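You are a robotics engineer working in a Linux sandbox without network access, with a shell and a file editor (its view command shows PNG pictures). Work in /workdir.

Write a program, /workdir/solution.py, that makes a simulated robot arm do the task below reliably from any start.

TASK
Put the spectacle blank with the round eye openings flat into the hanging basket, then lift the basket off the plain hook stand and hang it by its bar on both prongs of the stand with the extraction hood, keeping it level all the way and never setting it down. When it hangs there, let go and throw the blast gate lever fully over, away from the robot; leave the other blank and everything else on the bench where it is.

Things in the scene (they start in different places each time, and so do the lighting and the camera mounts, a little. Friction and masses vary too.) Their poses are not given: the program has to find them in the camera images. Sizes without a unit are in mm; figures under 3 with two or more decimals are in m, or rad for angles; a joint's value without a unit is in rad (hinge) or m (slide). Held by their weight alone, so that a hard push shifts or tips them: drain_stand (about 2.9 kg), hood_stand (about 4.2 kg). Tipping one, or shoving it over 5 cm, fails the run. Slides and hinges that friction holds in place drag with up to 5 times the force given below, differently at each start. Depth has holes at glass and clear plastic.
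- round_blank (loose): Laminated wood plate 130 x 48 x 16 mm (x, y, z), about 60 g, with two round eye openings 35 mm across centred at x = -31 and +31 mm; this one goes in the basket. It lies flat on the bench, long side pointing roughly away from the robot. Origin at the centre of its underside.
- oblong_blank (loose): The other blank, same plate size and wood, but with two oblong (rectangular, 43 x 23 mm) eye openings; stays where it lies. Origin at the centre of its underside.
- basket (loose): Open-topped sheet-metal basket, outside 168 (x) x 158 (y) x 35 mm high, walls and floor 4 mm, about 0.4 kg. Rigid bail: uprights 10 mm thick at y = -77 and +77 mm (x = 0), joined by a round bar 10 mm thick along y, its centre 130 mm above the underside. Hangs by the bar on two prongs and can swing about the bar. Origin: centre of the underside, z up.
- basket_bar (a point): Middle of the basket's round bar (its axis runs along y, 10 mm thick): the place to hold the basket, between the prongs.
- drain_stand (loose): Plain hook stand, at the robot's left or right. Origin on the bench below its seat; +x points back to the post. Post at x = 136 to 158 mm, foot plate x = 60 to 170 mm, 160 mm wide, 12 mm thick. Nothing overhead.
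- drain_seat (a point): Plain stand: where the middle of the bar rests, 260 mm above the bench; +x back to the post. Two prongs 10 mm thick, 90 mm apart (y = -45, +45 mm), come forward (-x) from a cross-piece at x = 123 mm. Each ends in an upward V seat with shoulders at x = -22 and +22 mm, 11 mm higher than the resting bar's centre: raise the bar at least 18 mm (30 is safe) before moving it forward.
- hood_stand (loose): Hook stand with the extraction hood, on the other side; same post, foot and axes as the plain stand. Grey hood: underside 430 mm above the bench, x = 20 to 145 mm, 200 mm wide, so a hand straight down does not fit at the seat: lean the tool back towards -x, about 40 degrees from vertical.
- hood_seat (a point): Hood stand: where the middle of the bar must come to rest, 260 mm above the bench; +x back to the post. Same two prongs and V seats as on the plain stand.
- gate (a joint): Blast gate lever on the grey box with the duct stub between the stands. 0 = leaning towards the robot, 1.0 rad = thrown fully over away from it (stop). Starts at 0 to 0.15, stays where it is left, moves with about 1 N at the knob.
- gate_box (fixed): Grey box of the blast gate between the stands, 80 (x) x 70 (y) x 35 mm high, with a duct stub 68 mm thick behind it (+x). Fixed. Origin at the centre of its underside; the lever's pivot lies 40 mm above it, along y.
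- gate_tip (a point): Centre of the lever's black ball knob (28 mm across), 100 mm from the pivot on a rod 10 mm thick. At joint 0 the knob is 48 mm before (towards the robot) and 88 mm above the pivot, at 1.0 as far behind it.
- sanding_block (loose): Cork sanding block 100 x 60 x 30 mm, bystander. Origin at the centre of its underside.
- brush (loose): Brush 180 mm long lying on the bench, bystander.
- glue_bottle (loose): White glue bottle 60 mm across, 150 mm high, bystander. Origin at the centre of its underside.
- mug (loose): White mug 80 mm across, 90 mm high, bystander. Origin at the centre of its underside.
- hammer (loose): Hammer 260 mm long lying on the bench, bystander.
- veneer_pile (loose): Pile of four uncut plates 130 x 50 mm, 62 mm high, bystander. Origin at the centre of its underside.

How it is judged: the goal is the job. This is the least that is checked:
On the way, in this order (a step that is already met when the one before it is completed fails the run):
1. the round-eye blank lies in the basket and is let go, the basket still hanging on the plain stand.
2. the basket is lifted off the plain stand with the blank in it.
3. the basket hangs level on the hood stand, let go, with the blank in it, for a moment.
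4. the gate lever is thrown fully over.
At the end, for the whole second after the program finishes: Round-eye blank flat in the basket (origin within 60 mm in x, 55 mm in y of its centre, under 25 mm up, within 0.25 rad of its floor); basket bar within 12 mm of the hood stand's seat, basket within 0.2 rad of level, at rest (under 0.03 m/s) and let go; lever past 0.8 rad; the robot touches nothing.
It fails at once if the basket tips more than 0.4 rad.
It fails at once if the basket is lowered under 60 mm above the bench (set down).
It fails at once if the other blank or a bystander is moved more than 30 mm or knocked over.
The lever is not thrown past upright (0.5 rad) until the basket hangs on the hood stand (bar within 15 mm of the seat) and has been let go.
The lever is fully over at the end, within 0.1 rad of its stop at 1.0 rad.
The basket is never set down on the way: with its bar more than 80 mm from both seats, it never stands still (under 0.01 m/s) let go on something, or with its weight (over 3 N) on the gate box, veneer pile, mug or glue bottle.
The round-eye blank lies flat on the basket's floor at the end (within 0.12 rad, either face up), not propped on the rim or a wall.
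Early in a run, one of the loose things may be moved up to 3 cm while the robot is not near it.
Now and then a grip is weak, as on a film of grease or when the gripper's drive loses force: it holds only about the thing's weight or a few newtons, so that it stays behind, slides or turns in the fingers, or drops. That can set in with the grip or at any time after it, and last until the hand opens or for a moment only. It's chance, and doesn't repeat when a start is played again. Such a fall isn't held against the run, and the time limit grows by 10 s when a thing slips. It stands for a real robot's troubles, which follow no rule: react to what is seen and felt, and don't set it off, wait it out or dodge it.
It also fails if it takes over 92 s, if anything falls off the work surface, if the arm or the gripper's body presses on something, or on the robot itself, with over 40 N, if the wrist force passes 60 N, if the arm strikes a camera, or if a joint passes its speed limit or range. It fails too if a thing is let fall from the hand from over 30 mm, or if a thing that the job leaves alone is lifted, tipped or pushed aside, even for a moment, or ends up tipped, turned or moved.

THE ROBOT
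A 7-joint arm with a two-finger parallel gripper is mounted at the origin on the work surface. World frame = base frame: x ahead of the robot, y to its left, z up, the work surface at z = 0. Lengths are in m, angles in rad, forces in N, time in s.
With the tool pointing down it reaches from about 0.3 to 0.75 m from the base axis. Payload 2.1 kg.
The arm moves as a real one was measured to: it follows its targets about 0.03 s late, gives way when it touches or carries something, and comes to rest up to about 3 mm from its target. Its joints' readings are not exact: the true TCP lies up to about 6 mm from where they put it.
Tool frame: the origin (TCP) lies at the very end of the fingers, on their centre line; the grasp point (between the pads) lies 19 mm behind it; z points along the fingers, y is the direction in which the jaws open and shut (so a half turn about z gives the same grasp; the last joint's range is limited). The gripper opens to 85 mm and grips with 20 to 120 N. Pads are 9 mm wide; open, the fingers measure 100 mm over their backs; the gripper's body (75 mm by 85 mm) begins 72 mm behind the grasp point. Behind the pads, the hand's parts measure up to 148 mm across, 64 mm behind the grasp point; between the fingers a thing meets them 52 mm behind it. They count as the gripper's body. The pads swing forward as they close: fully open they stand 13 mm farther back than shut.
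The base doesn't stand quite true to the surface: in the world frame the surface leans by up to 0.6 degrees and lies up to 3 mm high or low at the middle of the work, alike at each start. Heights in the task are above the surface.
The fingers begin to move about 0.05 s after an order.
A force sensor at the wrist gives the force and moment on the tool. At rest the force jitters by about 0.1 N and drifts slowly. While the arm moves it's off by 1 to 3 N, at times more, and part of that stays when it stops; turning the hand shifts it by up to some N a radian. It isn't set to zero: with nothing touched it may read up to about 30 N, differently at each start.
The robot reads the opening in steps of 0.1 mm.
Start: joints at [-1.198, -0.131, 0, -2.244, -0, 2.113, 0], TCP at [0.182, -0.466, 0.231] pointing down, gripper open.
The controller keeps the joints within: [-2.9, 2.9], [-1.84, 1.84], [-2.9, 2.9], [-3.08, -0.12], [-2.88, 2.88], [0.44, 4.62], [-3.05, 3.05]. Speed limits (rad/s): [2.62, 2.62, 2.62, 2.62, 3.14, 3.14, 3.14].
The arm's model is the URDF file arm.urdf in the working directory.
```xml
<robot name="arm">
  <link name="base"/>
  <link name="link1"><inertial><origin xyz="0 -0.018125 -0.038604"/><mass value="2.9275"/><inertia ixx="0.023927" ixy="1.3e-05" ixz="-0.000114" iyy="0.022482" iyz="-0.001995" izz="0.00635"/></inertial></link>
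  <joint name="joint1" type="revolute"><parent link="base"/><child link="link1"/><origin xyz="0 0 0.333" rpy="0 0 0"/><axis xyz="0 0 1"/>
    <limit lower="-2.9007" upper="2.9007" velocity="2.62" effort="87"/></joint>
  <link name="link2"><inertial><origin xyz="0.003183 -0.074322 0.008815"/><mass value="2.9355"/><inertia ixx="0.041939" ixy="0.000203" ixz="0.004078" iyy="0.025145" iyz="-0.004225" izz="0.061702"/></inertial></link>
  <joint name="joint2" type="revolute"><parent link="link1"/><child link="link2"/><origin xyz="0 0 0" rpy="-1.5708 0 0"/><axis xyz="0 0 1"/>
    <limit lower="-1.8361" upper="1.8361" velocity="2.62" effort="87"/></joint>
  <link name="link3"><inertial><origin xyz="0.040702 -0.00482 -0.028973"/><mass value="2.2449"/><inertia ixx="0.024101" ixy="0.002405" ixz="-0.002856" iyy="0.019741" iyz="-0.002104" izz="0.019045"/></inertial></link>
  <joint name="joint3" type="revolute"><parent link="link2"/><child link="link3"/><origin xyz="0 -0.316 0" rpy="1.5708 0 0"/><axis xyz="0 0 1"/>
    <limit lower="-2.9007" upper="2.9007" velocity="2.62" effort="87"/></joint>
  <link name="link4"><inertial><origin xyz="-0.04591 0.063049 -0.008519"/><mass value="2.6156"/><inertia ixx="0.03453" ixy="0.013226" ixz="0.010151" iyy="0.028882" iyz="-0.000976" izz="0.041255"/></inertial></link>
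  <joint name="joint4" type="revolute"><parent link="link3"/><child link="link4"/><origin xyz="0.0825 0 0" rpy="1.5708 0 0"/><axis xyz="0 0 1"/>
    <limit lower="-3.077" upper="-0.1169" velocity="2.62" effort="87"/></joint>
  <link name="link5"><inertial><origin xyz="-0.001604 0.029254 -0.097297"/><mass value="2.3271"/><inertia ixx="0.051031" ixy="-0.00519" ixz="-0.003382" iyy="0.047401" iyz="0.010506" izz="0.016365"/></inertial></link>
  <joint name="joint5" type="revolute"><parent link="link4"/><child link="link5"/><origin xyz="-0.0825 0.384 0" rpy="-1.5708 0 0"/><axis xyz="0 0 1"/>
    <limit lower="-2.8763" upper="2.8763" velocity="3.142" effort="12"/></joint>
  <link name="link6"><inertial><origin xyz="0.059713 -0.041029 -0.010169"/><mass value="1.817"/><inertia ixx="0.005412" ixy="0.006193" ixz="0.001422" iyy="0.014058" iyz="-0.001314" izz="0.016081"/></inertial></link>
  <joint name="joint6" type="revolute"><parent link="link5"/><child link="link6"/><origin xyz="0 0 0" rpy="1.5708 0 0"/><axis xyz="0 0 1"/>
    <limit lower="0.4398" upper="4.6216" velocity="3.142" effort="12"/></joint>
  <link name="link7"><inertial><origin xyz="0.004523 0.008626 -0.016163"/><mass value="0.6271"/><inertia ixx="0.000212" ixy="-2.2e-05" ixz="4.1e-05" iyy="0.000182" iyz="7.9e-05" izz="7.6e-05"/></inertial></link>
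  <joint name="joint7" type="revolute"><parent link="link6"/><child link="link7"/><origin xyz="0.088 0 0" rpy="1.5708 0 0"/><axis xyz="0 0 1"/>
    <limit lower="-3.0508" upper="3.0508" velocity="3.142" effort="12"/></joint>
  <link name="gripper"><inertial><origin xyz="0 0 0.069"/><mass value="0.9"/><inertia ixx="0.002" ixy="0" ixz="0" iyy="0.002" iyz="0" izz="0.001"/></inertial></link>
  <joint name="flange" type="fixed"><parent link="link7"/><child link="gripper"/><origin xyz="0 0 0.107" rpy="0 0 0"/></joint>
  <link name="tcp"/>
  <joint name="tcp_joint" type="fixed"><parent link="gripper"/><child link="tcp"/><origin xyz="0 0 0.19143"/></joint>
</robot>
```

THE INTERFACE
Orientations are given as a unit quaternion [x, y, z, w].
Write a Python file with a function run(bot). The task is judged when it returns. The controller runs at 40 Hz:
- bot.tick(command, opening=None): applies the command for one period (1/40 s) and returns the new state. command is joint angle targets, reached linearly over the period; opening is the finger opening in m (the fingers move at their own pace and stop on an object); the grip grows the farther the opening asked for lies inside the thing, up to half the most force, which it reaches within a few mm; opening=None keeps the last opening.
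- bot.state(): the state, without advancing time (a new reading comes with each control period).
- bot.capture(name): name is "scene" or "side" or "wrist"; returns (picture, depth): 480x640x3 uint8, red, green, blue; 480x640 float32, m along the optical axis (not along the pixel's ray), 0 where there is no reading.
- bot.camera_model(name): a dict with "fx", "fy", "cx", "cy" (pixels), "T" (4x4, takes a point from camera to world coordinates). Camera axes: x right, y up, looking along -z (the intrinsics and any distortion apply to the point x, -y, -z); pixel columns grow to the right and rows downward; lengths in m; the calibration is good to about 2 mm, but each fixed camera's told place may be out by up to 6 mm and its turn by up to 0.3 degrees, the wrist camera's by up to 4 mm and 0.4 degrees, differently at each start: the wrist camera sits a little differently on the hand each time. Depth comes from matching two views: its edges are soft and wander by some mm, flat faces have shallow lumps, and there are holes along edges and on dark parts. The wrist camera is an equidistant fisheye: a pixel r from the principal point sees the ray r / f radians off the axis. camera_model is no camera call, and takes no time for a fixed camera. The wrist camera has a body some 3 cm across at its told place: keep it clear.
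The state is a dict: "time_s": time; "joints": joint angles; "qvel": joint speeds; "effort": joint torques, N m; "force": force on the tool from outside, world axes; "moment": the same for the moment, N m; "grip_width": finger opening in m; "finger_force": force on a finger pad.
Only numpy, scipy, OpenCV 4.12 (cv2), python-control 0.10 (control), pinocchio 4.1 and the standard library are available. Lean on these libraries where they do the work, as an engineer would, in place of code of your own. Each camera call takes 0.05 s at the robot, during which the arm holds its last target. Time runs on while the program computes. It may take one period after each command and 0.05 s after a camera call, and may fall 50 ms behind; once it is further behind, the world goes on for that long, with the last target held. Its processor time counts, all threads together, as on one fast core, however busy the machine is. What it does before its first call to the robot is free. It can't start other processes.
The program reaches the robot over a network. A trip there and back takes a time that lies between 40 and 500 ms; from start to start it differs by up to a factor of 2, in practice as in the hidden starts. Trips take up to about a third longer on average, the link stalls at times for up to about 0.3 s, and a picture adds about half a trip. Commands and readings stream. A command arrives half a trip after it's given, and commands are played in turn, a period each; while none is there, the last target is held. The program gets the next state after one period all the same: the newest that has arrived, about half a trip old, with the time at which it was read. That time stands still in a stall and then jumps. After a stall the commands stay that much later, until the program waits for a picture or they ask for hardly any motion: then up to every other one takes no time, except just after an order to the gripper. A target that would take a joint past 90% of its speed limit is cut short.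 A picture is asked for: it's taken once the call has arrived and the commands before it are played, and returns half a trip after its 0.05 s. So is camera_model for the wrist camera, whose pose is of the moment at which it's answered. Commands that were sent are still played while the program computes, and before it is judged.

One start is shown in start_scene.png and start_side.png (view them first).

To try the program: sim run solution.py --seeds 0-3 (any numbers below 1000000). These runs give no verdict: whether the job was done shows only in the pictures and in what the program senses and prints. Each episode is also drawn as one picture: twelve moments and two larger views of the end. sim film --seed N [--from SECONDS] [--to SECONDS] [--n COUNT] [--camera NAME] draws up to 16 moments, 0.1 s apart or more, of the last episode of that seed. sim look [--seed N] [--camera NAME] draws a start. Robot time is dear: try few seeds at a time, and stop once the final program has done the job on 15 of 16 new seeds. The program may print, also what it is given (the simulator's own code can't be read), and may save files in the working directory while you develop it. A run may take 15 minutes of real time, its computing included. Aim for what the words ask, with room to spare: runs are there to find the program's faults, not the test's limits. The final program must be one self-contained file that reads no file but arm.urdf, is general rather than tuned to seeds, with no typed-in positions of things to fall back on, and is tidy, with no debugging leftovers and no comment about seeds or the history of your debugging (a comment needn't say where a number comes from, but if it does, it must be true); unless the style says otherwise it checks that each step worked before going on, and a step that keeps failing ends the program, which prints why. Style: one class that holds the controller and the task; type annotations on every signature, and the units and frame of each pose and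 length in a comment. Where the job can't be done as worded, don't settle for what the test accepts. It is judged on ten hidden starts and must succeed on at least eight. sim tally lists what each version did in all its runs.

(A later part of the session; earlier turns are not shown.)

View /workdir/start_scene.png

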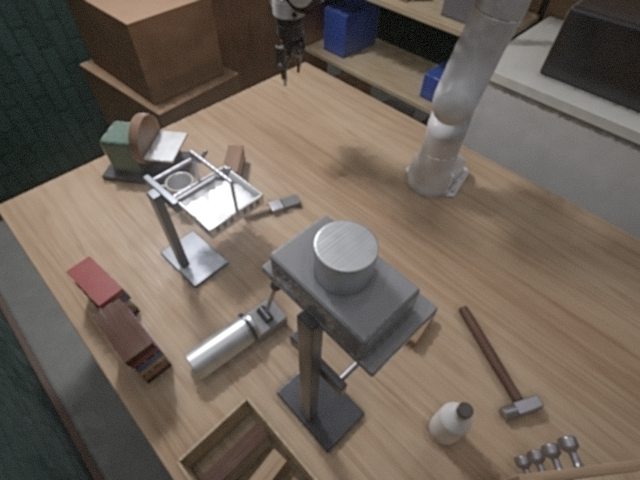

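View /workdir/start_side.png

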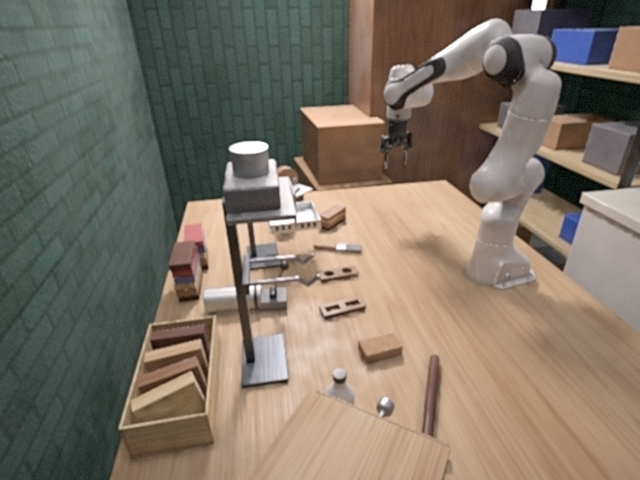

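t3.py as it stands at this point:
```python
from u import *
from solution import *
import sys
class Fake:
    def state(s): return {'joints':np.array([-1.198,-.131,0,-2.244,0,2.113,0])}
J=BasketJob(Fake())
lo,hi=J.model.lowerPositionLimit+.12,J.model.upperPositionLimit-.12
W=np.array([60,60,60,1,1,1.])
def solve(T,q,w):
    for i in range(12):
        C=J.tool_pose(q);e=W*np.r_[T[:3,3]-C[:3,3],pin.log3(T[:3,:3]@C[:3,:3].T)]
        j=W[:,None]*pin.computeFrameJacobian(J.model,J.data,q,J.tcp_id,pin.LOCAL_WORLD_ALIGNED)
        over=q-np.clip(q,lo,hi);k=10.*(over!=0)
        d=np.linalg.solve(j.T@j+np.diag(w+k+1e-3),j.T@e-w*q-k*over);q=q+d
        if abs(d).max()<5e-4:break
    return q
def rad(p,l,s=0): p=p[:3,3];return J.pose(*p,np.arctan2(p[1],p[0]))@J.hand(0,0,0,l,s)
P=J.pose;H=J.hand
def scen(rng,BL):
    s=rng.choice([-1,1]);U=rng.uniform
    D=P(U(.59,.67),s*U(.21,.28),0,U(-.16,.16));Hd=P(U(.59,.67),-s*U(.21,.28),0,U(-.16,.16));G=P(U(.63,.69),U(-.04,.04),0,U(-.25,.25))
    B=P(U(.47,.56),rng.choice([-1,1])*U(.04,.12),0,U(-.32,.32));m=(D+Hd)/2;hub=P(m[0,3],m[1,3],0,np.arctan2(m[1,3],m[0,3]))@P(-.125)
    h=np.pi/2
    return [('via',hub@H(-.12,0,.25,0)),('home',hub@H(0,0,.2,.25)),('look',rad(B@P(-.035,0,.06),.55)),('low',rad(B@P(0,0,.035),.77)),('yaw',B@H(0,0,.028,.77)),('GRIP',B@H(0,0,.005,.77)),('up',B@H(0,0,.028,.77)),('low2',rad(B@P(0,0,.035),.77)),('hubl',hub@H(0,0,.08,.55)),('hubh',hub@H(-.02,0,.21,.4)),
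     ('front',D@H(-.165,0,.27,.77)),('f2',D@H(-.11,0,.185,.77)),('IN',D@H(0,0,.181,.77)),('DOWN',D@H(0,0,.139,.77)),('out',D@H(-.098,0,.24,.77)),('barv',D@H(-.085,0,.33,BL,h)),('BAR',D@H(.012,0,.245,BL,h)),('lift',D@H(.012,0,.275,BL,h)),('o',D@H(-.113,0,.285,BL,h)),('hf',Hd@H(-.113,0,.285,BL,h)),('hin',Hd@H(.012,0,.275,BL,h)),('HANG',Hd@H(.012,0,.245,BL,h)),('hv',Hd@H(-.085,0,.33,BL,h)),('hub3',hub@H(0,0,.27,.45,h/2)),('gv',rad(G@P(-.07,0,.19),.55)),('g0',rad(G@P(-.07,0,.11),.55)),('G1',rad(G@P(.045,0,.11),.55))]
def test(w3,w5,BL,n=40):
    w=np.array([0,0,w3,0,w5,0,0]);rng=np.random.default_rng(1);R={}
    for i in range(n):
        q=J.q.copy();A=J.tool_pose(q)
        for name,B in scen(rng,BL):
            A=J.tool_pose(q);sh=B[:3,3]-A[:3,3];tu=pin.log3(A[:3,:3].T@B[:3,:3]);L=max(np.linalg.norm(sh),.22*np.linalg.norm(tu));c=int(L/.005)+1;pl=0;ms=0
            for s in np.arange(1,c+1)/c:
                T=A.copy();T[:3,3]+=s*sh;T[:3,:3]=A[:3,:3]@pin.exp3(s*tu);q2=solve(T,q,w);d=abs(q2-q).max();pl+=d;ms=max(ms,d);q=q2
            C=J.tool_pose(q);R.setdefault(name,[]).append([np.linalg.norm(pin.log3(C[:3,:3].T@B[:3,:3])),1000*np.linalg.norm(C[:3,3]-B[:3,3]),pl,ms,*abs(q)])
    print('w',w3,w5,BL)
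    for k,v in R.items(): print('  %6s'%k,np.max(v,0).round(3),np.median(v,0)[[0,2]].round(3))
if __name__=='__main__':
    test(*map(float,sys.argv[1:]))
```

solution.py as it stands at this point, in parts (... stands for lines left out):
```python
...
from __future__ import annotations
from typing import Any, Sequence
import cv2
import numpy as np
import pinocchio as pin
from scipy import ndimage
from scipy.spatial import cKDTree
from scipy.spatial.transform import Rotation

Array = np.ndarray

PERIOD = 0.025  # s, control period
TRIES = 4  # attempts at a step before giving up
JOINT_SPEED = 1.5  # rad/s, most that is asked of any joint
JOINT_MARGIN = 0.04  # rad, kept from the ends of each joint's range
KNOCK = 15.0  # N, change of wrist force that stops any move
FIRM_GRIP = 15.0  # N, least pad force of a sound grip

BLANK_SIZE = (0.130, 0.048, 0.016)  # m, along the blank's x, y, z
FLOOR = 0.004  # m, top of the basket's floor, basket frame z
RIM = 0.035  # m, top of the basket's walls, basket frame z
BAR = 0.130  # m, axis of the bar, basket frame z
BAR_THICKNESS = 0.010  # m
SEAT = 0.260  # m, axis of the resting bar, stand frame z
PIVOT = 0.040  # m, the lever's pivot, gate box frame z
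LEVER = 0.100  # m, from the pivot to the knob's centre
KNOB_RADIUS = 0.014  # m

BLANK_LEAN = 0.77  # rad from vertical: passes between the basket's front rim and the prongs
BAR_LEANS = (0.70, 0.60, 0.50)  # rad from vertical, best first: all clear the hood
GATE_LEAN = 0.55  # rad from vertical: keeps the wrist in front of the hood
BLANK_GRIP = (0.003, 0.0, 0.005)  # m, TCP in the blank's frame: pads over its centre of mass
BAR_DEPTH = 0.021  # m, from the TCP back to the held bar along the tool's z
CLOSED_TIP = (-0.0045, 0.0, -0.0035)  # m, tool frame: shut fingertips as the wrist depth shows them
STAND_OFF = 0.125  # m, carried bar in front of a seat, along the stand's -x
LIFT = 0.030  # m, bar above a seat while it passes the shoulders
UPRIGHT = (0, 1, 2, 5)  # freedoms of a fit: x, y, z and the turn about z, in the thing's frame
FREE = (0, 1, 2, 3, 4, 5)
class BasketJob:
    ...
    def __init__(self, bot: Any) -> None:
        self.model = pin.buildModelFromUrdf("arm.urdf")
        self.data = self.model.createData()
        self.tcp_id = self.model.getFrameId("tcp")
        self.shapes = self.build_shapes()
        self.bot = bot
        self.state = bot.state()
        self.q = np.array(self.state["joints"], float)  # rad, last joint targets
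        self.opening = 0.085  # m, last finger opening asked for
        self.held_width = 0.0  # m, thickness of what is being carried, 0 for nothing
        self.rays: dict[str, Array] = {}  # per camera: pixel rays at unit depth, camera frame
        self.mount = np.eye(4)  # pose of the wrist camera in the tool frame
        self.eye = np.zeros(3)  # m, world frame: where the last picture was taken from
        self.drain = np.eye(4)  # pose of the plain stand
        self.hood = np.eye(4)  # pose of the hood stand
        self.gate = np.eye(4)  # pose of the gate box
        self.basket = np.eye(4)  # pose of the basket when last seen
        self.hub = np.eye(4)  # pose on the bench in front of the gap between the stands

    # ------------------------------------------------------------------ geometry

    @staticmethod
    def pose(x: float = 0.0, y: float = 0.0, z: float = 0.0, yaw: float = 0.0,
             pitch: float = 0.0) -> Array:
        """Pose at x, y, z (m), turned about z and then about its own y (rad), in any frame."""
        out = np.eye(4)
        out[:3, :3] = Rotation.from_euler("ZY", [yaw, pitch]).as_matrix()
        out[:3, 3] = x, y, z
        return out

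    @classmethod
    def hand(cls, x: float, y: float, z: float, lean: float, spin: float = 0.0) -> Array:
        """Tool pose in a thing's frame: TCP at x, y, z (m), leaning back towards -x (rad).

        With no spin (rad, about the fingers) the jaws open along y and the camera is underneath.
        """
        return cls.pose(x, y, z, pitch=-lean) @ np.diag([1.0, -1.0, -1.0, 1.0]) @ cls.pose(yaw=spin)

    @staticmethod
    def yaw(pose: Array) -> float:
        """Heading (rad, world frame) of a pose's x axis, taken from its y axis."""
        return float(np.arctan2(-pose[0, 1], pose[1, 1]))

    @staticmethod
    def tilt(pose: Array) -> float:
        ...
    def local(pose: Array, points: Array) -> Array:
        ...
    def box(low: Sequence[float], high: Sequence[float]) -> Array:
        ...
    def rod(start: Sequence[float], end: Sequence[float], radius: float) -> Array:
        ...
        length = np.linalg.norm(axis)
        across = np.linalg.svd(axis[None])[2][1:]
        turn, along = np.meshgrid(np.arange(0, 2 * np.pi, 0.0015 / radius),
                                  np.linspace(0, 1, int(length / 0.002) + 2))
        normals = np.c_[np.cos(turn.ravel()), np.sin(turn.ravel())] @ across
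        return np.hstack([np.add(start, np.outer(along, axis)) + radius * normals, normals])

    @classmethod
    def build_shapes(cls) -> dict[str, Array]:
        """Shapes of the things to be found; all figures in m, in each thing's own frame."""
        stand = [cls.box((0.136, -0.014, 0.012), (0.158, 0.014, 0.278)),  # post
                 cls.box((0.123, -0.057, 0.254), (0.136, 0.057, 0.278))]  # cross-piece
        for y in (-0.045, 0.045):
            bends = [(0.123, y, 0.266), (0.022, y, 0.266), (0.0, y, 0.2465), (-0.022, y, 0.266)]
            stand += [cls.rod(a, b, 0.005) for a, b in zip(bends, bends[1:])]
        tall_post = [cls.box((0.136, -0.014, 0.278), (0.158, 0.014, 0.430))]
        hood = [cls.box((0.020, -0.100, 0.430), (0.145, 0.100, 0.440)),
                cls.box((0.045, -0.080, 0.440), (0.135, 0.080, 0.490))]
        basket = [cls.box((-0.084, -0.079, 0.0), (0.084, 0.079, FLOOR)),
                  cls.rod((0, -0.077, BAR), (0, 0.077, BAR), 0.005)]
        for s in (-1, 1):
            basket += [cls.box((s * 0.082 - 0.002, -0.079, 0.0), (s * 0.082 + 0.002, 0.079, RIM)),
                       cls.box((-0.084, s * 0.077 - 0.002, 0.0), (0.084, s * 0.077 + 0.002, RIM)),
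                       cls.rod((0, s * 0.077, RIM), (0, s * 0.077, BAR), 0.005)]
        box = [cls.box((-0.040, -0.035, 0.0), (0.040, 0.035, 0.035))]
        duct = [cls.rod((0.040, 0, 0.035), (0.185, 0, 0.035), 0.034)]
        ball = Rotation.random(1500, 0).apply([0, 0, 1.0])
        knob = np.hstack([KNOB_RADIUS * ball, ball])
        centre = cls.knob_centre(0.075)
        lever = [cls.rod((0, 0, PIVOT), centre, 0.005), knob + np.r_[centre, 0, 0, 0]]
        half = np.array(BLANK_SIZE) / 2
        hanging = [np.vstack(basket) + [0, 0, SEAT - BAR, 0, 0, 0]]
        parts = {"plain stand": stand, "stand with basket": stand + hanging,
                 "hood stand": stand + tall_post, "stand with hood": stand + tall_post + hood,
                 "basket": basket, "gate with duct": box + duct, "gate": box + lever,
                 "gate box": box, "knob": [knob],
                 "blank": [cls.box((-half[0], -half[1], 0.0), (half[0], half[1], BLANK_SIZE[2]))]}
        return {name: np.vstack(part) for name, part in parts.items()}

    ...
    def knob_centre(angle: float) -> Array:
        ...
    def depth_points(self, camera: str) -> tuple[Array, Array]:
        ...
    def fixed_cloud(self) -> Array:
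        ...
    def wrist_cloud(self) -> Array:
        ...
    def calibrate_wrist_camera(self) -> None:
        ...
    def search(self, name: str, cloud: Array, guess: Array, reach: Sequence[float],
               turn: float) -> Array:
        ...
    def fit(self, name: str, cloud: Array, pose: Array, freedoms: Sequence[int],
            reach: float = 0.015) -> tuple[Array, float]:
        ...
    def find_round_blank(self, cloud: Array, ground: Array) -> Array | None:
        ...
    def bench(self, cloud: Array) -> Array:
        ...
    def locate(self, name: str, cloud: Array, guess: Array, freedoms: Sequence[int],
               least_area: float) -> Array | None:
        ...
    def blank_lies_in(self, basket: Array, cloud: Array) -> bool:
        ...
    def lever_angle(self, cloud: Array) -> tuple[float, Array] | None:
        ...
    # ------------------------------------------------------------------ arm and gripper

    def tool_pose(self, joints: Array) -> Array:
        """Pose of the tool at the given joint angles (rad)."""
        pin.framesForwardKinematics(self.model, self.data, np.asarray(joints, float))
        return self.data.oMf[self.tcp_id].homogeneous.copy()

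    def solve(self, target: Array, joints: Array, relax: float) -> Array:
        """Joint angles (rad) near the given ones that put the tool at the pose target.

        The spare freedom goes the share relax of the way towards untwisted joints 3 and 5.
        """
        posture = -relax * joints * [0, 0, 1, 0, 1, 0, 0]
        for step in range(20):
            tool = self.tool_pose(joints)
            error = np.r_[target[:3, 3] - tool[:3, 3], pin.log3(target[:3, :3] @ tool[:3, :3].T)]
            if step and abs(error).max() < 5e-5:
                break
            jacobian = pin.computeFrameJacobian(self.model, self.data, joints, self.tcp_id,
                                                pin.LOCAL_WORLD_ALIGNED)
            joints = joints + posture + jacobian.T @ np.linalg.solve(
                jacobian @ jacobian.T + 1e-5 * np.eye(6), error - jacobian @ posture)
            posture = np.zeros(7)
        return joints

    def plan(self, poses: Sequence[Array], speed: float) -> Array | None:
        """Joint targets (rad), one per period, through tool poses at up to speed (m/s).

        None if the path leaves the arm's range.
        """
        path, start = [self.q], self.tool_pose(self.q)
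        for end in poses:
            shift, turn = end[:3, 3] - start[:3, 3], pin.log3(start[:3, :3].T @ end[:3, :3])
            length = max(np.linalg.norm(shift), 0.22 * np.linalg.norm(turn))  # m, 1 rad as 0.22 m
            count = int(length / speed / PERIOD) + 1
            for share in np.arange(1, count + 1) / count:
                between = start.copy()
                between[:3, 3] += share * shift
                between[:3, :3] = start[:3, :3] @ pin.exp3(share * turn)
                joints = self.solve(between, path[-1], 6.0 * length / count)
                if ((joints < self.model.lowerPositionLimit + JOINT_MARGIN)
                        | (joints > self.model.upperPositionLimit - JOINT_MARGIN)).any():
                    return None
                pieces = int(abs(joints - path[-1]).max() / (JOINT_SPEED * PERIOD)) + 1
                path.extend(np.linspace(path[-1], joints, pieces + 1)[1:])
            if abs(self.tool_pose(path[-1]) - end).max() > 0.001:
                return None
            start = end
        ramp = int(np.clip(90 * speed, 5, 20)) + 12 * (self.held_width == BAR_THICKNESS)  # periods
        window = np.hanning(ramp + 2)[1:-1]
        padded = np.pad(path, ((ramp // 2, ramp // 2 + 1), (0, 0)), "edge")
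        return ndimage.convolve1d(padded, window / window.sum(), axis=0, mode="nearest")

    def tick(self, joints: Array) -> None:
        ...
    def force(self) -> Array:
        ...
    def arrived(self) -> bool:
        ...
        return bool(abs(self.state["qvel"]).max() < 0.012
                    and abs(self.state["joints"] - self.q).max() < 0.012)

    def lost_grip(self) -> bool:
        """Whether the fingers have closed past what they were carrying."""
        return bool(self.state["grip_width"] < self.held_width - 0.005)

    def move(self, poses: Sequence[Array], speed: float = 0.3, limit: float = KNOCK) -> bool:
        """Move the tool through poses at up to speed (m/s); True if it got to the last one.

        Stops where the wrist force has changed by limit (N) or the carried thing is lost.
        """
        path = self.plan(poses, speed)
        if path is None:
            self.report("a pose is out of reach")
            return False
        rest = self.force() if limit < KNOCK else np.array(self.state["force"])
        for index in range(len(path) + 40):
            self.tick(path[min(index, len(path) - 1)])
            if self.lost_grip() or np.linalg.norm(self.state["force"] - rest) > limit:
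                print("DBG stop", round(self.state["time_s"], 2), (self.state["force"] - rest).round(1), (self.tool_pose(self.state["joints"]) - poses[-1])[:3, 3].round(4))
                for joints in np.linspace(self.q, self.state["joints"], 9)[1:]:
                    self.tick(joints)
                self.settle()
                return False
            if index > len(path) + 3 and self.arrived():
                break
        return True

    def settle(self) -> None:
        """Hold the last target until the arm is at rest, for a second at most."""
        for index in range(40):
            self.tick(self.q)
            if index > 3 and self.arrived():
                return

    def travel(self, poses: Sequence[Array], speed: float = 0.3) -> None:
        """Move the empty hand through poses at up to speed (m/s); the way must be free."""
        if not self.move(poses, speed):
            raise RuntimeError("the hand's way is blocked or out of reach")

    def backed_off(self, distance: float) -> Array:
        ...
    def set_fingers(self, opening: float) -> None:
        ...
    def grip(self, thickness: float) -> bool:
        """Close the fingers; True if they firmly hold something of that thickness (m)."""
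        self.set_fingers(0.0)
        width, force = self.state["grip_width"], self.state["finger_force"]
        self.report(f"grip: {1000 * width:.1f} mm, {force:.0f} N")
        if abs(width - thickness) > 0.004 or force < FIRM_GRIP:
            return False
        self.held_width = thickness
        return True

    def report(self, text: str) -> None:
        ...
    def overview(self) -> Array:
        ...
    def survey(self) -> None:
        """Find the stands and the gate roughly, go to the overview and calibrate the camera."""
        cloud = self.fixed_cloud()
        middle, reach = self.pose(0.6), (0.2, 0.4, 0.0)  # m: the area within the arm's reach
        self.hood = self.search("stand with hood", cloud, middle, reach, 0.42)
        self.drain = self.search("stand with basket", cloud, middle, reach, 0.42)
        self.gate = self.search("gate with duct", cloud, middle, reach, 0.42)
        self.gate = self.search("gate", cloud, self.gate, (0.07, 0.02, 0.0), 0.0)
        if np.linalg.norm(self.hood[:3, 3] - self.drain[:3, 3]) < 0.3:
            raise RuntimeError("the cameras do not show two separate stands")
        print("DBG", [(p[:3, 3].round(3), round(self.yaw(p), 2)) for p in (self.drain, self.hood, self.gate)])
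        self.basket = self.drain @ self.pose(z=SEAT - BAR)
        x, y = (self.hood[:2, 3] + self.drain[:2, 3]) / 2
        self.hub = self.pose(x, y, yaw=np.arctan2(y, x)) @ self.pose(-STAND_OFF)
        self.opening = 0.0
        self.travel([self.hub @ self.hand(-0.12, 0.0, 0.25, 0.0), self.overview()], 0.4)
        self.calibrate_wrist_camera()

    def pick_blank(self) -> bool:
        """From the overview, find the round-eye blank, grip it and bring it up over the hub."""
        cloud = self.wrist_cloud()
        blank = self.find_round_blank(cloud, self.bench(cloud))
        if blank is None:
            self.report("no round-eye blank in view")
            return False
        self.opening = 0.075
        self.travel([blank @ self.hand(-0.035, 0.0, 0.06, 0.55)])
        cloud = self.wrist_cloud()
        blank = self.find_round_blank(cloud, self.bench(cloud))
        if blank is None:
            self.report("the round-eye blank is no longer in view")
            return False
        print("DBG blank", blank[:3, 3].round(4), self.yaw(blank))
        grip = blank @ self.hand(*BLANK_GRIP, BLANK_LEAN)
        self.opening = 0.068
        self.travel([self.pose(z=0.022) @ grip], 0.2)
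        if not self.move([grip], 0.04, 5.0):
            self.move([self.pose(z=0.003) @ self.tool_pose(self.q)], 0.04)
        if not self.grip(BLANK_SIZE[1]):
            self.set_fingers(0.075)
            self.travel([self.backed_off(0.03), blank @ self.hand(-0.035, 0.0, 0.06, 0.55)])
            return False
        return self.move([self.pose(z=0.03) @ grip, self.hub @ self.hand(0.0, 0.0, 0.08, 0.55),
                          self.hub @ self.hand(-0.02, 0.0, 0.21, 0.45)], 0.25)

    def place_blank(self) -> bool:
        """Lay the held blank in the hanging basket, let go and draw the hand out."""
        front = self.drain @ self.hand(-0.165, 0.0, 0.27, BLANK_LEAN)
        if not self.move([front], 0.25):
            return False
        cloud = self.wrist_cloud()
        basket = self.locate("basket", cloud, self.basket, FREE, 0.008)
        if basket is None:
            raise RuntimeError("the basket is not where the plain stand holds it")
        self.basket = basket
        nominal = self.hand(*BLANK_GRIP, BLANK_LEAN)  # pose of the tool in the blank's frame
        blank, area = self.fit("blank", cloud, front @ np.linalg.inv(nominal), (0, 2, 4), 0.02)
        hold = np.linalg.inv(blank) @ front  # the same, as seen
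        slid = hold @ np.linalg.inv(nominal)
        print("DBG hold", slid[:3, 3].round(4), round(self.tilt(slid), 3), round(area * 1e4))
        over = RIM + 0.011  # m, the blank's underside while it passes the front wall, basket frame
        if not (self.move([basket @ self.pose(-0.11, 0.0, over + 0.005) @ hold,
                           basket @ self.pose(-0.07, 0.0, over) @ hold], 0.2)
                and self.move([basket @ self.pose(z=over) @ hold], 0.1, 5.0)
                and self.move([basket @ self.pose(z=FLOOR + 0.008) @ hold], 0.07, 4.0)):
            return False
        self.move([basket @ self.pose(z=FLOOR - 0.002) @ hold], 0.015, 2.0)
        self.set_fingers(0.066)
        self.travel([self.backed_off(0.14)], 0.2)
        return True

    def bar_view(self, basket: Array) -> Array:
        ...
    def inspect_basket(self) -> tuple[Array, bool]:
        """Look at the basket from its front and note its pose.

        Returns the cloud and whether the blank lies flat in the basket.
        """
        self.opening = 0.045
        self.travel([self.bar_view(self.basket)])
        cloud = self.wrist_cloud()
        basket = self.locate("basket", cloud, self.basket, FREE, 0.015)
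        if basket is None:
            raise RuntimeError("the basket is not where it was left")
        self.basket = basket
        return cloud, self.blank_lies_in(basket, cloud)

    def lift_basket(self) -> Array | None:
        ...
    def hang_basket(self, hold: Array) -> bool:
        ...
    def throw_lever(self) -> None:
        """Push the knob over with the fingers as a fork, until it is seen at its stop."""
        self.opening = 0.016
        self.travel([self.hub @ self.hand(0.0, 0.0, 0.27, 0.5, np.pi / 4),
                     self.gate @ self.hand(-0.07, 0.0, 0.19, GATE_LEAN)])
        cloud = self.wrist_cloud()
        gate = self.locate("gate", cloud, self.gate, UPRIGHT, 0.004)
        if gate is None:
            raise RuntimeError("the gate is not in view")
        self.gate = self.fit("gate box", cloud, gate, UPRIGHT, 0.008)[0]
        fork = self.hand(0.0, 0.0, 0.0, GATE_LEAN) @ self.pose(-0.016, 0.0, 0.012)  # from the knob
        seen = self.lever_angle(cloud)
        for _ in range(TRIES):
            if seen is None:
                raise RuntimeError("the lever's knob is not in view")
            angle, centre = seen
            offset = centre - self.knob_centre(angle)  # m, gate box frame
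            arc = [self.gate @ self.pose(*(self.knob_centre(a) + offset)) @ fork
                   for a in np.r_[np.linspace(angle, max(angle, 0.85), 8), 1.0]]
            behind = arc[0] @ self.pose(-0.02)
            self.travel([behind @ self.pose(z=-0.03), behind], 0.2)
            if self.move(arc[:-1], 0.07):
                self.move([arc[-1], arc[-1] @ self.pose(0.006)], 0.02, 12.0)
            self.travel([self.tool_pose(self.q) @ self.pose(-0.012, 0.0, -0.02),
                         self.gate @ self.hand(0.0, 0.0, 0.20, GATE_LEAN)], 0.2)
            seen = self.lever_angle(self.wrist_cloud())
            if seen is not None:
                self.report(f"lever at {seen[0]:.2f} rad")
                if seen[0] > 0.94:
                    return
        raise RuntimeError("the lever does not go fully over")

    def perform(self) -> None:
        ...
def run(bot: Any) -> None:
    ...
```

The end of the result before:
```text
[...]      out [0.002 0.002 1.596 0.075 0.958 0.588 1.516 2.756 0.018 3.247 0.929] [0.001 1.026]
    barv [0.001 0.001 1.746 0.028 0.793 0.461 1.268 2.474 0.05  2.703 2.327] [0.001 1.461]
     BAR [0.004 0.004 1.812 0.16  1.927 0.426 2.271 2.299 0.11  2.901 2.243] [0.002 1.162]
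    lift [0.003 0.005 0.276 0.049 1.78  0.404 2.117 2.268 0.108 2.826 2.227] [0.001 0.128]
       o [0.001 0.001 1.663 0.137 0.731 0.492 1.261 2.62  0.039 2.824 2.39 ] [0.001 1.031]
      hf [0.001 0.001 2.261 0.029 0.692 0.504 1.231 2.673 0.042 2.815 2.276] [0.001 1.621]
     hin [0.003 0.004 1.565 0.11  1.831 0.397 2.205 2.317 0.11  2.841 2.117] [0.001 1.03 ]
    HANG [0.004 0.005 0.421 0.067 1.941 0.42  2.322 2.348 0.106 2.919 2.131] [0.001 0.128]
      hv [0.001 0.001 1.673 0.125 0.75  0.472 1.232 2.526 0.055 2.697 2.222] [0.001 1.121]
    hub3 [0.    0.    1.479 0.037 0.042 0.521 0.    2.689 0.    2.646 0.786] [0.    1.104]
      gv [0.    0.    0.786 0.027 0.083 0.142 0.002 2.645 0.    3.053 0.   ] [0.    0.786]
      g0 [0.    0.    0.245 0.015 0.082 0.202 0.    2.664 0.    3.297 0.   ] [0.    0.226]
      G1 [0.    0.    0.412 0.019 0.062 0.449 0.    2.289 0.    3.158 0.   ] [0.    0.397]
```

```bash
cd /workdir; python3 - <<'E'
s=open('solution.py').read()
a=s.index("    def solve(");b=s.index("        ramp = int(")
s=s[:a]+'''    def joint_step(self, target: Array, joints: Array) -> Array:
        """Gauss-Newton step (rad) from the given joint angles towards the tool pose target.

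        The position counts most. The turn gives way a little to keep joints 3 and 5 from winding
        up, since a leaning hand brings both the shoulder and the wrist close to a singularity.
        """
        tool = self.tool_pose(joints)
        error = POSE_WEIGHT * np.r_[target[:3, 3] - tool[:3, 3],
                                    pin.log3(target[:3, :3] @ tool[:3, :3].T)]
        jacobian = POSE_WEIGHT[:, None] * pin.computeFrameJacobian(
            self.model, self.data, joints, self.tcp_id, pin.LOCAL_WORLD_ALIGNED)
        excess = joints - np.clip(joints, self.model.lowerPositionLimit + JOINT_MARGIN,
                                  self.model.upperPositionLimit - JOINT_MARGIN)
        barrier = 10.0 * (excess != 0)
        return np.linalg.solve(jacobian.T @ jacobian + np.diag(TWIST_WEIGHT + barrier + 0.002),
                               jacobian.T @ error - TWIST_WEIGHT * joints - barrier * excess)

    def plan(self, poses: Sequence[Array], speed: float) -> Array | None:
        """Joint targets (rad), one per period, through tool poses at up to speed (m/s).

        None if the path leaves the arm's range.
        """
        path, start = [self.q], self.tool_pose(self.q)
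        most = JOINT_SPEED * PERIOD  # rad in one period
        for end in poses:
            shift, turn = end[:3, 3] - start[:3, 3], pin.log3(start[:3, :3].T @ end[:3, :3])
            length = max(np.linalg.norm(shift), 0.22 * np.linalg.norm(turn))  # m, 1 rad as 0.22 m
            count = int(length / speed / PERIOD) + 1
            for share in np.arange(1, count + 1) / count:
                between = start.copy()
                between[:3, 3] += share * shift
                between[:3, :3] = start[:3, :3] @ pin.exp3(share * turn)
                joints = path[-1]
                for _ in range(60):
                    step = self.joint_step(between, joints)
                    joints = joints + step / max(1.0, abs(step).max() / most)
                    if abs(step).max() < 0.002:
                        break
                    if abs(joints - path[-1]).max() > 3 * most:
                        self.extend(path, joints)
                self.extend(path, joints)
            miss = np.linalg.inv(end) @ self.tool_pose(path[-1])
            if np.linalg.norm(miss[:3, 3]) > 0.002 or np.linalg.norm(pin.log3(miss[:3, :3])) > 0.12:
                return None
            start = end
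'''+s[b:]
s=s.replace("        most = JOINT_SPEED * PERIOD  # rad in one period\n","")
s=s.replace("abs(step).max() / most)","abs(step).max() / 0.04)").replace("> 3 * most:","> 0.12:")
s=s.replace('''    def plan(self''','''    @staticmethod
    def extend(path: list[Array], joints: Array) -> None:
        """Add joint angles (rad) to a path, over as many periods as the joint speed needs."""
        periods = int(abs(joints - path[-1]).max() / (JOINT_SPEED * PERIOD)) + 1
        path.extend(np.linspace(path[-1], joints, periods + 1)[1:])

    def plan(self''')
s=s.replace("JOINT_SPEED = 1.5","JOINT_SPEED = 1.8").replace("JOINT_MARGIN = 0.04  # rad, kept from the ends of each joint's range\n","""JOINT_MARGIN = 0.08  # rad, kept from the ends of each joint's range
POSE_WEIGHT = np.array([60.0, 60.0, 60.0, 1.0, 1.0, 1.0])  # per m and per rad of tool pose error
TWIST_WEIGHT = np.array([0.0, 0.0, 0.001, 0.0, 0.004, 0.0, 0.0])  # per rad^2 of each joint
""")
s=s.replace('''    @staticmethod
    def yaw(''','''    @classmethod
    def radial_hand(cls, place: Array, lean: float) -> Array:
        """Tool pose with the TCP at the origin of the pose place, leaning (rad) towards the base."""
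        x, y, z = place[:3, 3]
        return cls.pose(x, y, z, np.arctan2(y, x)) @ cls.hand(0.0, 0.0, 0.0, lean)

    @staticmethod
    def yaw(''')
s=s.replace("BAR_LEANS = (0.70, 0.60, 0.50)","BAR_LEANS = (0.65, 0.55, 0.45)")
s=s.replace('''        self.travel([blank @ self.hand(-0.035, 0.0, 0.06, 0.55)])
''','''        view = self.radial_hand(blank @ self.pose(-0.03, 0.0, 0.07), 0.4)
        self.travel([view])
''')
s=s.replace("self.travel([self.pose(z=0.022) @ grip], 0.2)","""above = self.radial_hand(blank @ self.pose(z=0.04), BLANK_LEAN)
        self.travel([above, self.pose(z=0.022) @ grip], 0.2)""")
s=s.replace("self.backed_off(0.03), blank @ self.hand(-0.035, 0.0, 0.06, 0.55)]","self.pose(z=0.022) @ grip, above, view]")
s=s.replace("[self.pose(z=0.03) @ grip, self.hub","[self.pose(z=0.025) @ grip, above, self.hub").replace("0.21, 0.45)","0.21, 0.4)")
s=s.replace("self.gate @ self.hand(-0.07, 0.0, 0.19, GATE_LEAN)","self.radial_hand(self.gate @ self.pose(-0.07, 0.0, 0.19), GATE_LEAN)")
s=s.replace("self.gate @ self.hand(0.0, 0.0, 0.20, GATE_LEAN)","self.radial_hand(self.gate @ self.pose(z=0.20), GATE_LEAN)")
s=s.replace("        fork = self.hand(0.0, 0.0, 0.0, GATE_LEAN) @ self.pose(-0.016, 0.0, 0.012)  # from the knob","        fork = self.pose(-0.016, 0.0, 0.012)  # pose of the tool in a like-turned frame at the knob")
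s=s.replace("arc = [self.gate @ self.pose(*(self.knob_centre(a) + offset)) @ fork","arc = [self.radial_hand(self.gate @ self.pose(*(self.knob_centre(a) + offset)), GATE_LEAN) @ fork")
s=s.replace("abs(width - thickness) > 0.004","abs(width - thickness) > 0.006").replace("self.held_width = thickness","self.held_width = width").replace("12 * (self.held_width == BAR_THICKNESS)","12 * (0 < self.held_width < 2 * BAR_THICKNESS)").replace("self.held_width - 0.005","self.held_width - 0.004")
open('solution.py','w').write(s)
E
cat > t4.py <<'E'
from t3 import *
import time
rng=np.random.default_rng(1);R={};q0=J.q.copy()
for i in range(60):
    J.q=q0
    for name,B in scen(rng,.65):
        if name=='look': B=rad(B@P(0,0,-.01),.4)
        t=time.time();p=J.plan([B],.25);t=time.time()-t
        if p is None: print('none',name,B[:3,3]);break
        A=J.tool_pose(J.q)[:3,3];u=B[:3,3]-A;X=np.array([J.tool_pose(q)[:3,3] for q in p])-A
        dev=np.linalg.norm(X-np.outer(np.clip(X@u/(u@u+1e-12),0,1),u),axis=1).max()
        J.q=p[-1];C=J.tool_pose(J.q)
        R.setdefault(name,[]).append([np.linalg.norm(pin.log3(C[:3,:3].T@B[:3,:3])),1000*np.linalg.norm(C[:3,3]-B[:3,3]),dev*1000,len(p)*.025,t,abs(np.diff(p,axis=0)).max()*40,*abs(J.q)])
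for k,v in R.items(): print('  %6s'%k,np.max(v,0).round(3))
E
export OMP_NUM_THREADS=1; python3 t4.py
cat > t5.py <<'E'
exec(open('t1.py').read().split('t0=[0]')[0]);t0=[0];H=[]
for f in sorted(glob.glob('data/a*')):
    b=Fake(pickle.load(open(f,'rb')));J=BasketJob(b);c=J.fixed_cloud()
    T=J.search('gate with duct',c,J.pose(.6),(.2,.4,0),.42);pp('d',T);T=J.search('gate',c,T,(.07,.02,0),0);pp('g',T)
    b.k='gate';w=J.wrist_cloud();T=J.locate('gate',w,T,UPRIGHT,0)
    P=J.local(T,c);P=P[abs(P[:,1])<.05];H.append(top(P,cm(P[:,1],-.05,.05),-.02,.18,-.1,.3,.0005,(2,0,1),2))
cv2.imwrite('m.png',np.vstack(H))
E
python3 t5.py
```

View /workdir/m.png

```text
     via [0.    0.    0.813 2.675 0.061 0.724 0.053 0.573 0.005 2.599 0.003 2.061 0.002]
    home [0.    0.    0.162 1.075 0.012 0.988 0.049 0.3   0.    2.593 0.    2.544 0.   ]
    look [0.    0.    1.532 1.325 0.018 1.25  0.239 0.115 0.006 2.954 0.001 3.261 0.001]
     low [0.    0.    0.607 1.25  0.012 1.291 0.224 0.491 0.001 2.919 0.    4.144 0.001]
     yaw [0.003 0.001 3.893 1.525 0.028 1.677 1.568 0.754 0.973 2.905 0.257 4.151 0.988]
    GRIP [0.002 0.001 0.473 0.65  0.003 0.393 1.504 0.828 0.895 2.861 0.235 4.212 1.046]
      up [0.002 0.001 0.473 0.65  0.003 0.392 1.568 0.755 0.974 2.905 0.251 4.151 0.989]
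    low2 [0.    0.    3.804 1.525 0.029 1.675 0.229 0.491 0.007 2.919 0.002 4.144 0.004]
    hubl [0.    0.    2.214 1.225 0.013 1.642 0.051 0.137 0.006 2.891 0.001 3.476 0.001]
    hubh [0.    0.    1.494 1.1   0.012 1.398 0.049 0.461 0.    2.784 0.    2.743 0.   ]
   front [0.002 0.002 2.263 1.775 0.028 1.158 0.517 0.712 1.173 2.973 0.107 3.13  1.054]
      f2 [0.003 0.006 1.677 1.3   0.014 1.624 1.125 0.619 1.681 2.881 0.089 3.421 1.063]
      IN [0.008 0.006 0.621 1.45  0.015 1.74  2.01  0.612 2.343 2.549 0.171 3.385 0.888]
    DOWN [0.008 0.004 1.067 0.725 0.007 0.736 2.085 0.673 2.394 2.538 0.28  3.499 0.955]
     out [0.003 0.004 2.343 1.675 0.021 1.736 0.957 0.58  1.511 2.824 0.09  3.246 0.981]
    barv [0.003 0.003 0.381 1.95  0.055 1.262 0.719 0.478 1.208 2.584 0.241 2.779 2.433]
     BAR [0.01  0.006 3.437 2.225 0.058 1.647 1.605 0.497 1.981 2.373 0.644 2.971 2.438]
    lift [0.007 0.005 2.233 1.375 0.019 1.614 1.534 0.479 1.903 2.363 0.574 2.897 2.393]
       o [0.003 0.003 3.343 1.925 0.051 1.708 0.692 0.511 1.231 2.726 0.178 2.902 2.485]
      hf [0.003 0.003 1.562 2.825 0.049 1.204 0.727 0.51  1.279 2.715 0.178 2.895 2.433]
     hin [0.007 0.005 2.379 1.675 0.046 1.633 1.585 0.499 1.914 2.346 0.557 2.898 2.345]
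    HANG [0.01  0.005 0.706 0.925 0.016 1.358 1.69  0.519 2.024 2.366 0.597 2.954 2.387]
      hv [0.003 0.003 2.648 2.125 0.052 1.693 0.768 0.471 1.266 2.572 0.25  2.773 2.371]
    hub3 [0.    0.    1.926 1.95  0.045 1.627 0.047 0.521 0.004 2.689 0.003 2.646 0.787]
      gv [0.    0.    0.713 1.325 0.019 1.225 0.083 0.143 0.005 2.645 0.001 3.053 0.   ]
      g0 [0.    0.    0.753 0.875 0.008 0.687 0.082 0.202 0.    2.665 0.    3.297 0.   ]
      G1 [0.    0.    0.34  1.025 0.011 0.866 0.062 0.449 0.    2.29  0.    3.159 0.   ]
   d [0.66  0.036 0.   ] yaw -0.120 tilt 0.000 dt 1799217730.40
   g [0.672 0.03  0.   ] yaw -0.120 tilt 0.000 dt 0.03
DBG locate gate [0.6762 0.0303 0.0071] -0.087 0.0 119
   d [0.69  0.024 0.   ] yaw -0.120 tilt 0.000 dt 0.98
   g [0.696 0.024 0.   ] yaw -0.120 tilt 0.000 dt 0.05
DBG locate gate [0.7033 0.03   0.0048] -0.158 0.0 110
   d [ 0.702 -0.012  0.   ] yaw 0.180 tilt 0.000 dt 0.73
   g [ 0.708 -0.012  0.   ] yaw 0.180 tilt 0.000 dt 0.05
DBG locate gate [ 0.7071 -0.0113  0.0095] 0.215 0.0 116
   d [0.69  0.006 0.   ] yaw 0.120 tilt 0.000 dt 0.64
   g [0.684 0.006 0.   ] yaw 0.120 tilt 0.000 dt 0.03
DBG locate gate [0.6931 0.0081 0.0069] 0.13 0.0 110
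```

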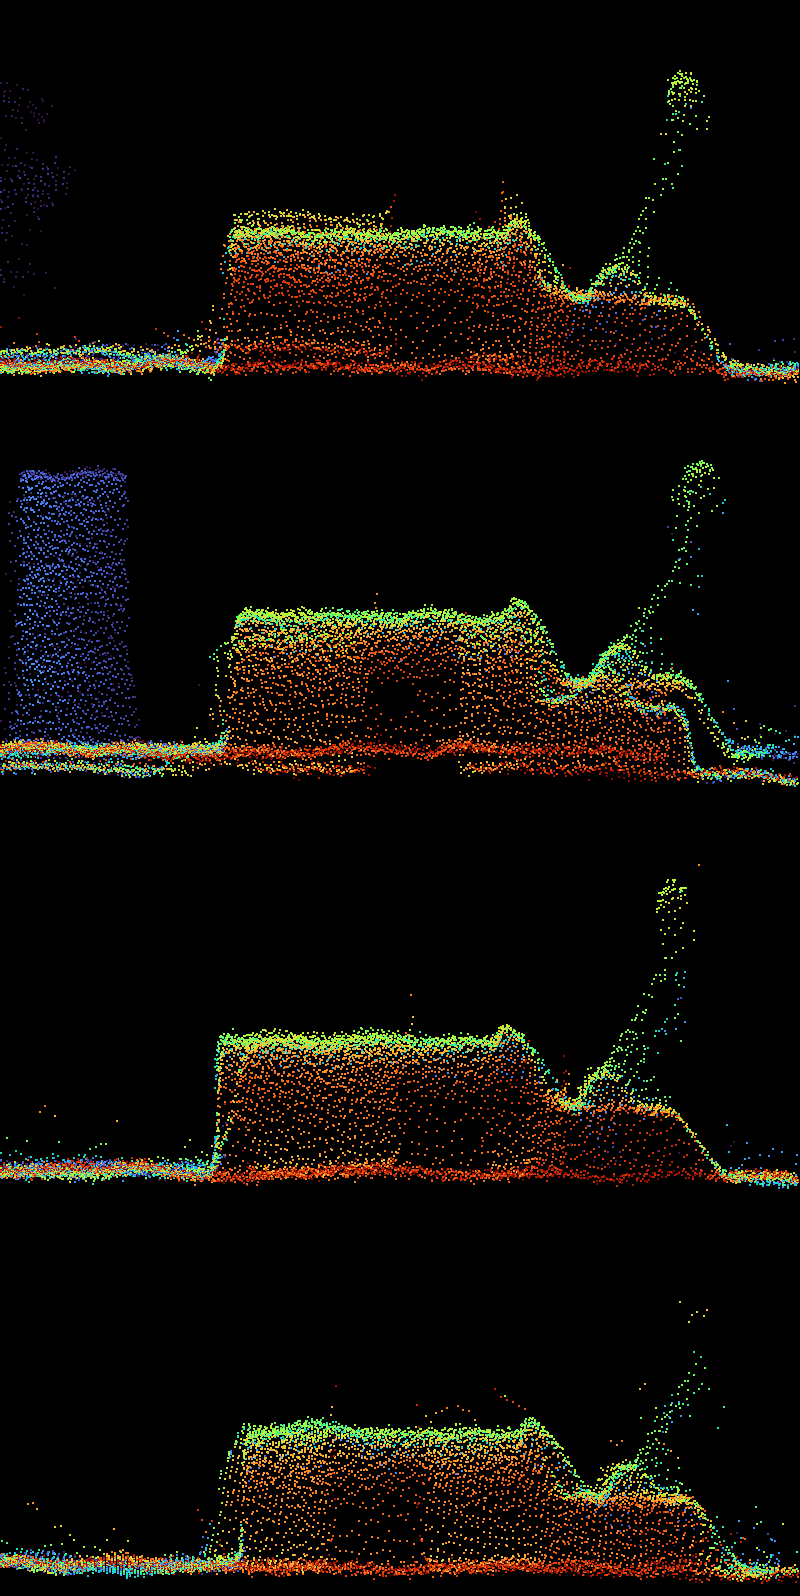

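```bash
cd /workdir; python3 - <<'E'
s=open('solution.py').read()
s=s.replace('''        self.gate = self.search("gate", cloud, self.gate, (0.07, 0.02, 0.0), 0.0)\n''','')
s=s.replace("TWIST_WEIGHT = np.array([0.0, 0.0, 0.001, 0.0, 0.004, 0.0, 0.0])  # per rad^2 of each joint\n",
"""ELBOW_UP = np.array([0, 0, 0.004, 0, 0.001, 0, 0])  # posture: cost per rad^2 of each joint
WRIST_STRAIGHT = np.array([0, 0, 0.0007, 0, 0.006, 0, 0])  # posture for reaching into the basket
""")
s=s.replace("def joint_step(self, target: Array, joints: Array)","def joint_step(self, target: Array, joints: Array, posture: Array)").replace("TWIST_WEIGHT","posture")
s=s.replace("def plan(self, poses: Sequence[Array], speed: float)","def plan(self, poses: Sequence[Array], speed: float, posture: Array)")
s=s.replace("path, start = [self.q], self.tool_pose(self.q)","path, start, former = [self.q], self.tool_pose(self.q), self.posture")
s=s.replace("self.joint_step(between, joints)","self.joint_step(between, joints, former + share ** 2 * (posture - former))").replace("            start = end\n","            start, former = end, posture\n")
s=s.replace("speed: float = 0.3, limit: float = KNOCK) -> bool:","speed: float = 0.3, limit: float = KNOCK,\n             posture: Array | None = None) -> bool:")
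s=s.replace("path = self.plan(poses, speed)","posture = self.posture if posture is None else posture\n        path = self.plan(poses, speed, posture)").replace("        rest = self.force() if","        self.posture = posture\n        rest = self.force() if")
s=s.replace("speed: float = 0.3) -> None:","speed: float = 0.3,\n               posture: Array | None = None) -> None:").replace("if not self.move(poses, speed):","if not self.move(poses, speed, posture=posture):")
s=s.replace("        self.opening = 0.085  #","        self.posture = ELBOW_UP  # how the arm's spare freedom is spent\n        self.opening = 0.085  #")
s=s.replace("self.move([front], 0.25)","self.move([front], 0.25, posture=WRIST_STRAIGHT)").replace("self.travel([self.bar_view(self.basket)])","self.travel([self.bar_view(self.basket)], posture=ELBOW_UP)")
open('solution.py','w').write(s)
s=open('t4.py').read()
s=s.replace("p=J.plan([B],.25);","po=WRIST_STRAIGHT if name in('front','f2','IN','DOWN','out') else ELBOW_UP;p=J.plan([B],.25,po);J.posture=po;")
open('t4.py','w').write(s)
E
sed -i 's/G=P(U(.63,.69)/G=P(U(.66,.73)/' t3.py; OMP_NUM_THREADS=1 python3 t4.py
```

```text
     via [0.    0.    0.813 2.675 0.052 0.724 0.052 0.573 0.002 2.599 0.001 2.061 0.001]
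    home [0.    0.    0.162 1.075 0.011 0.988 0.049 0.3   0.    2.593 0.    2.544 0.   ]
    look [0.    0.    1.531 1.325 0.015 1.25  0.241 0.115 0.001 2.954 0.007 3.261 0.005]
     low [0.    0.    0.609 1.25  0.011 1.291 0.224 0.491 0.    2.919 0.    4.144 0.   ]
     yaw [0.003 0.001 1.346 1.4   0.012 1.475 0.69  0.53  0.062 2.903 0.846 4.156 0.151]
    GRIP [0.002 0.001 0.236 0.65  0.004 0.391 0.679 0.61  0.059 2.859 0.795 4.218 0.212]
      up [0.003 0.001 0.237 0.65  0.003 0.391 0.693 0.53  0.064 2.903 0.846 4.156 0.153]
    low2 [0.    0.    1.331 1.4   0.011 1.471 0.225 0.491 0.002 2.919 0.001 4.144 0.001]
    hubl [0.    0.001 2.215 1.225 0.011 1.642 0.05  0.137 0.002 2.891 0.001 3.476 0.001]
    hubh [0.    0.    1.494 1.1   0.012 1.398 0.049 0.461 0.    2.784 0.    2.743 0.   ]
   front [0.001 0.001 4.251 1.925 0.036 1.625 0.529 0.725 1.19  2.973 0.049 3.13  1.012]
      f2 [0.002 0.004 1.697 1.3   0.013 1.599 1.125 0.626 1.685 2.882 0.044 3.422 1.039]
      IN [0.006 0.004 0.61  1.45  0.013 1.747 2.022 0.61  2.368 2.551 0.087 3.385 0.884]
    DOWN [0.006 0.003 0.878 0.725 0.006 0.827 2.119 0.674 2.455 2.544 0.145 3.495 0.941]
     out [0.002 0.003 2.055 1.7   0.016 1.722 0.958 0.592 1.514 2.824 0.042 3.247 0.953]
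    barv [0.001 0.    2.474 2.75  0.058 1.653 0.588 0.452 0.09  2.574 0.695 2.759 2.798]
     BAR [0.003 0.001 1.092 1.075 0.014 0.807 0.517 0.22  0.06  2.37  0.827 2.946 2.828]
    lift [0.002 0.001 0.447 0.675 0.004 0.412 0.516 0.181 0.048 2.355 0.75  2.882 2.76 ]
       o [0.002 0.001 1.065 1.075 0.014 0.766 0.613 0.48  0.119 2.712 0.786 2.873 2.935]
      hf [0.002 0.001 0.634 2.825 0.073 1.522 0.576 0.463 0.124 2.702 0.78  2.857 2.892]
     hin [0.002 0.001 1.053 1.075 0.016 0.763 0.501 0.183 0.045 2.341 0.731 2.889 2.702]
    HANG [0.003 0.001 0.443 0.675 0.004 0.399 0.508 0.22  0.061 2.357 0.817 2.954 2.765]
      hv [0.001 0.    1.042 1.075 0.014 0.804 0.56  0.436 0.09  2.563 0.684 2.747 2.755]
    hub3 [0.    0.    0.638 2.3   0.038 1.78  0.049 0.521 0.003 2.689 0.002 2.646 0.787]
      gv [0.    0.    0.887 1.325 0.015 1.242 0.078 0.111 0.001 2.549 0.    3.039 0.   ]
      g0 [0.    0.    0.691 0.875 0.008 0.633 0.078 0.286 0.    2.568 0.    3.264 0.   ]
      G1 [0.    0.    0.319 1.025 0.011 0.923 0.059 0.542 0.    2.18  0.001 3.114 0.001]
```

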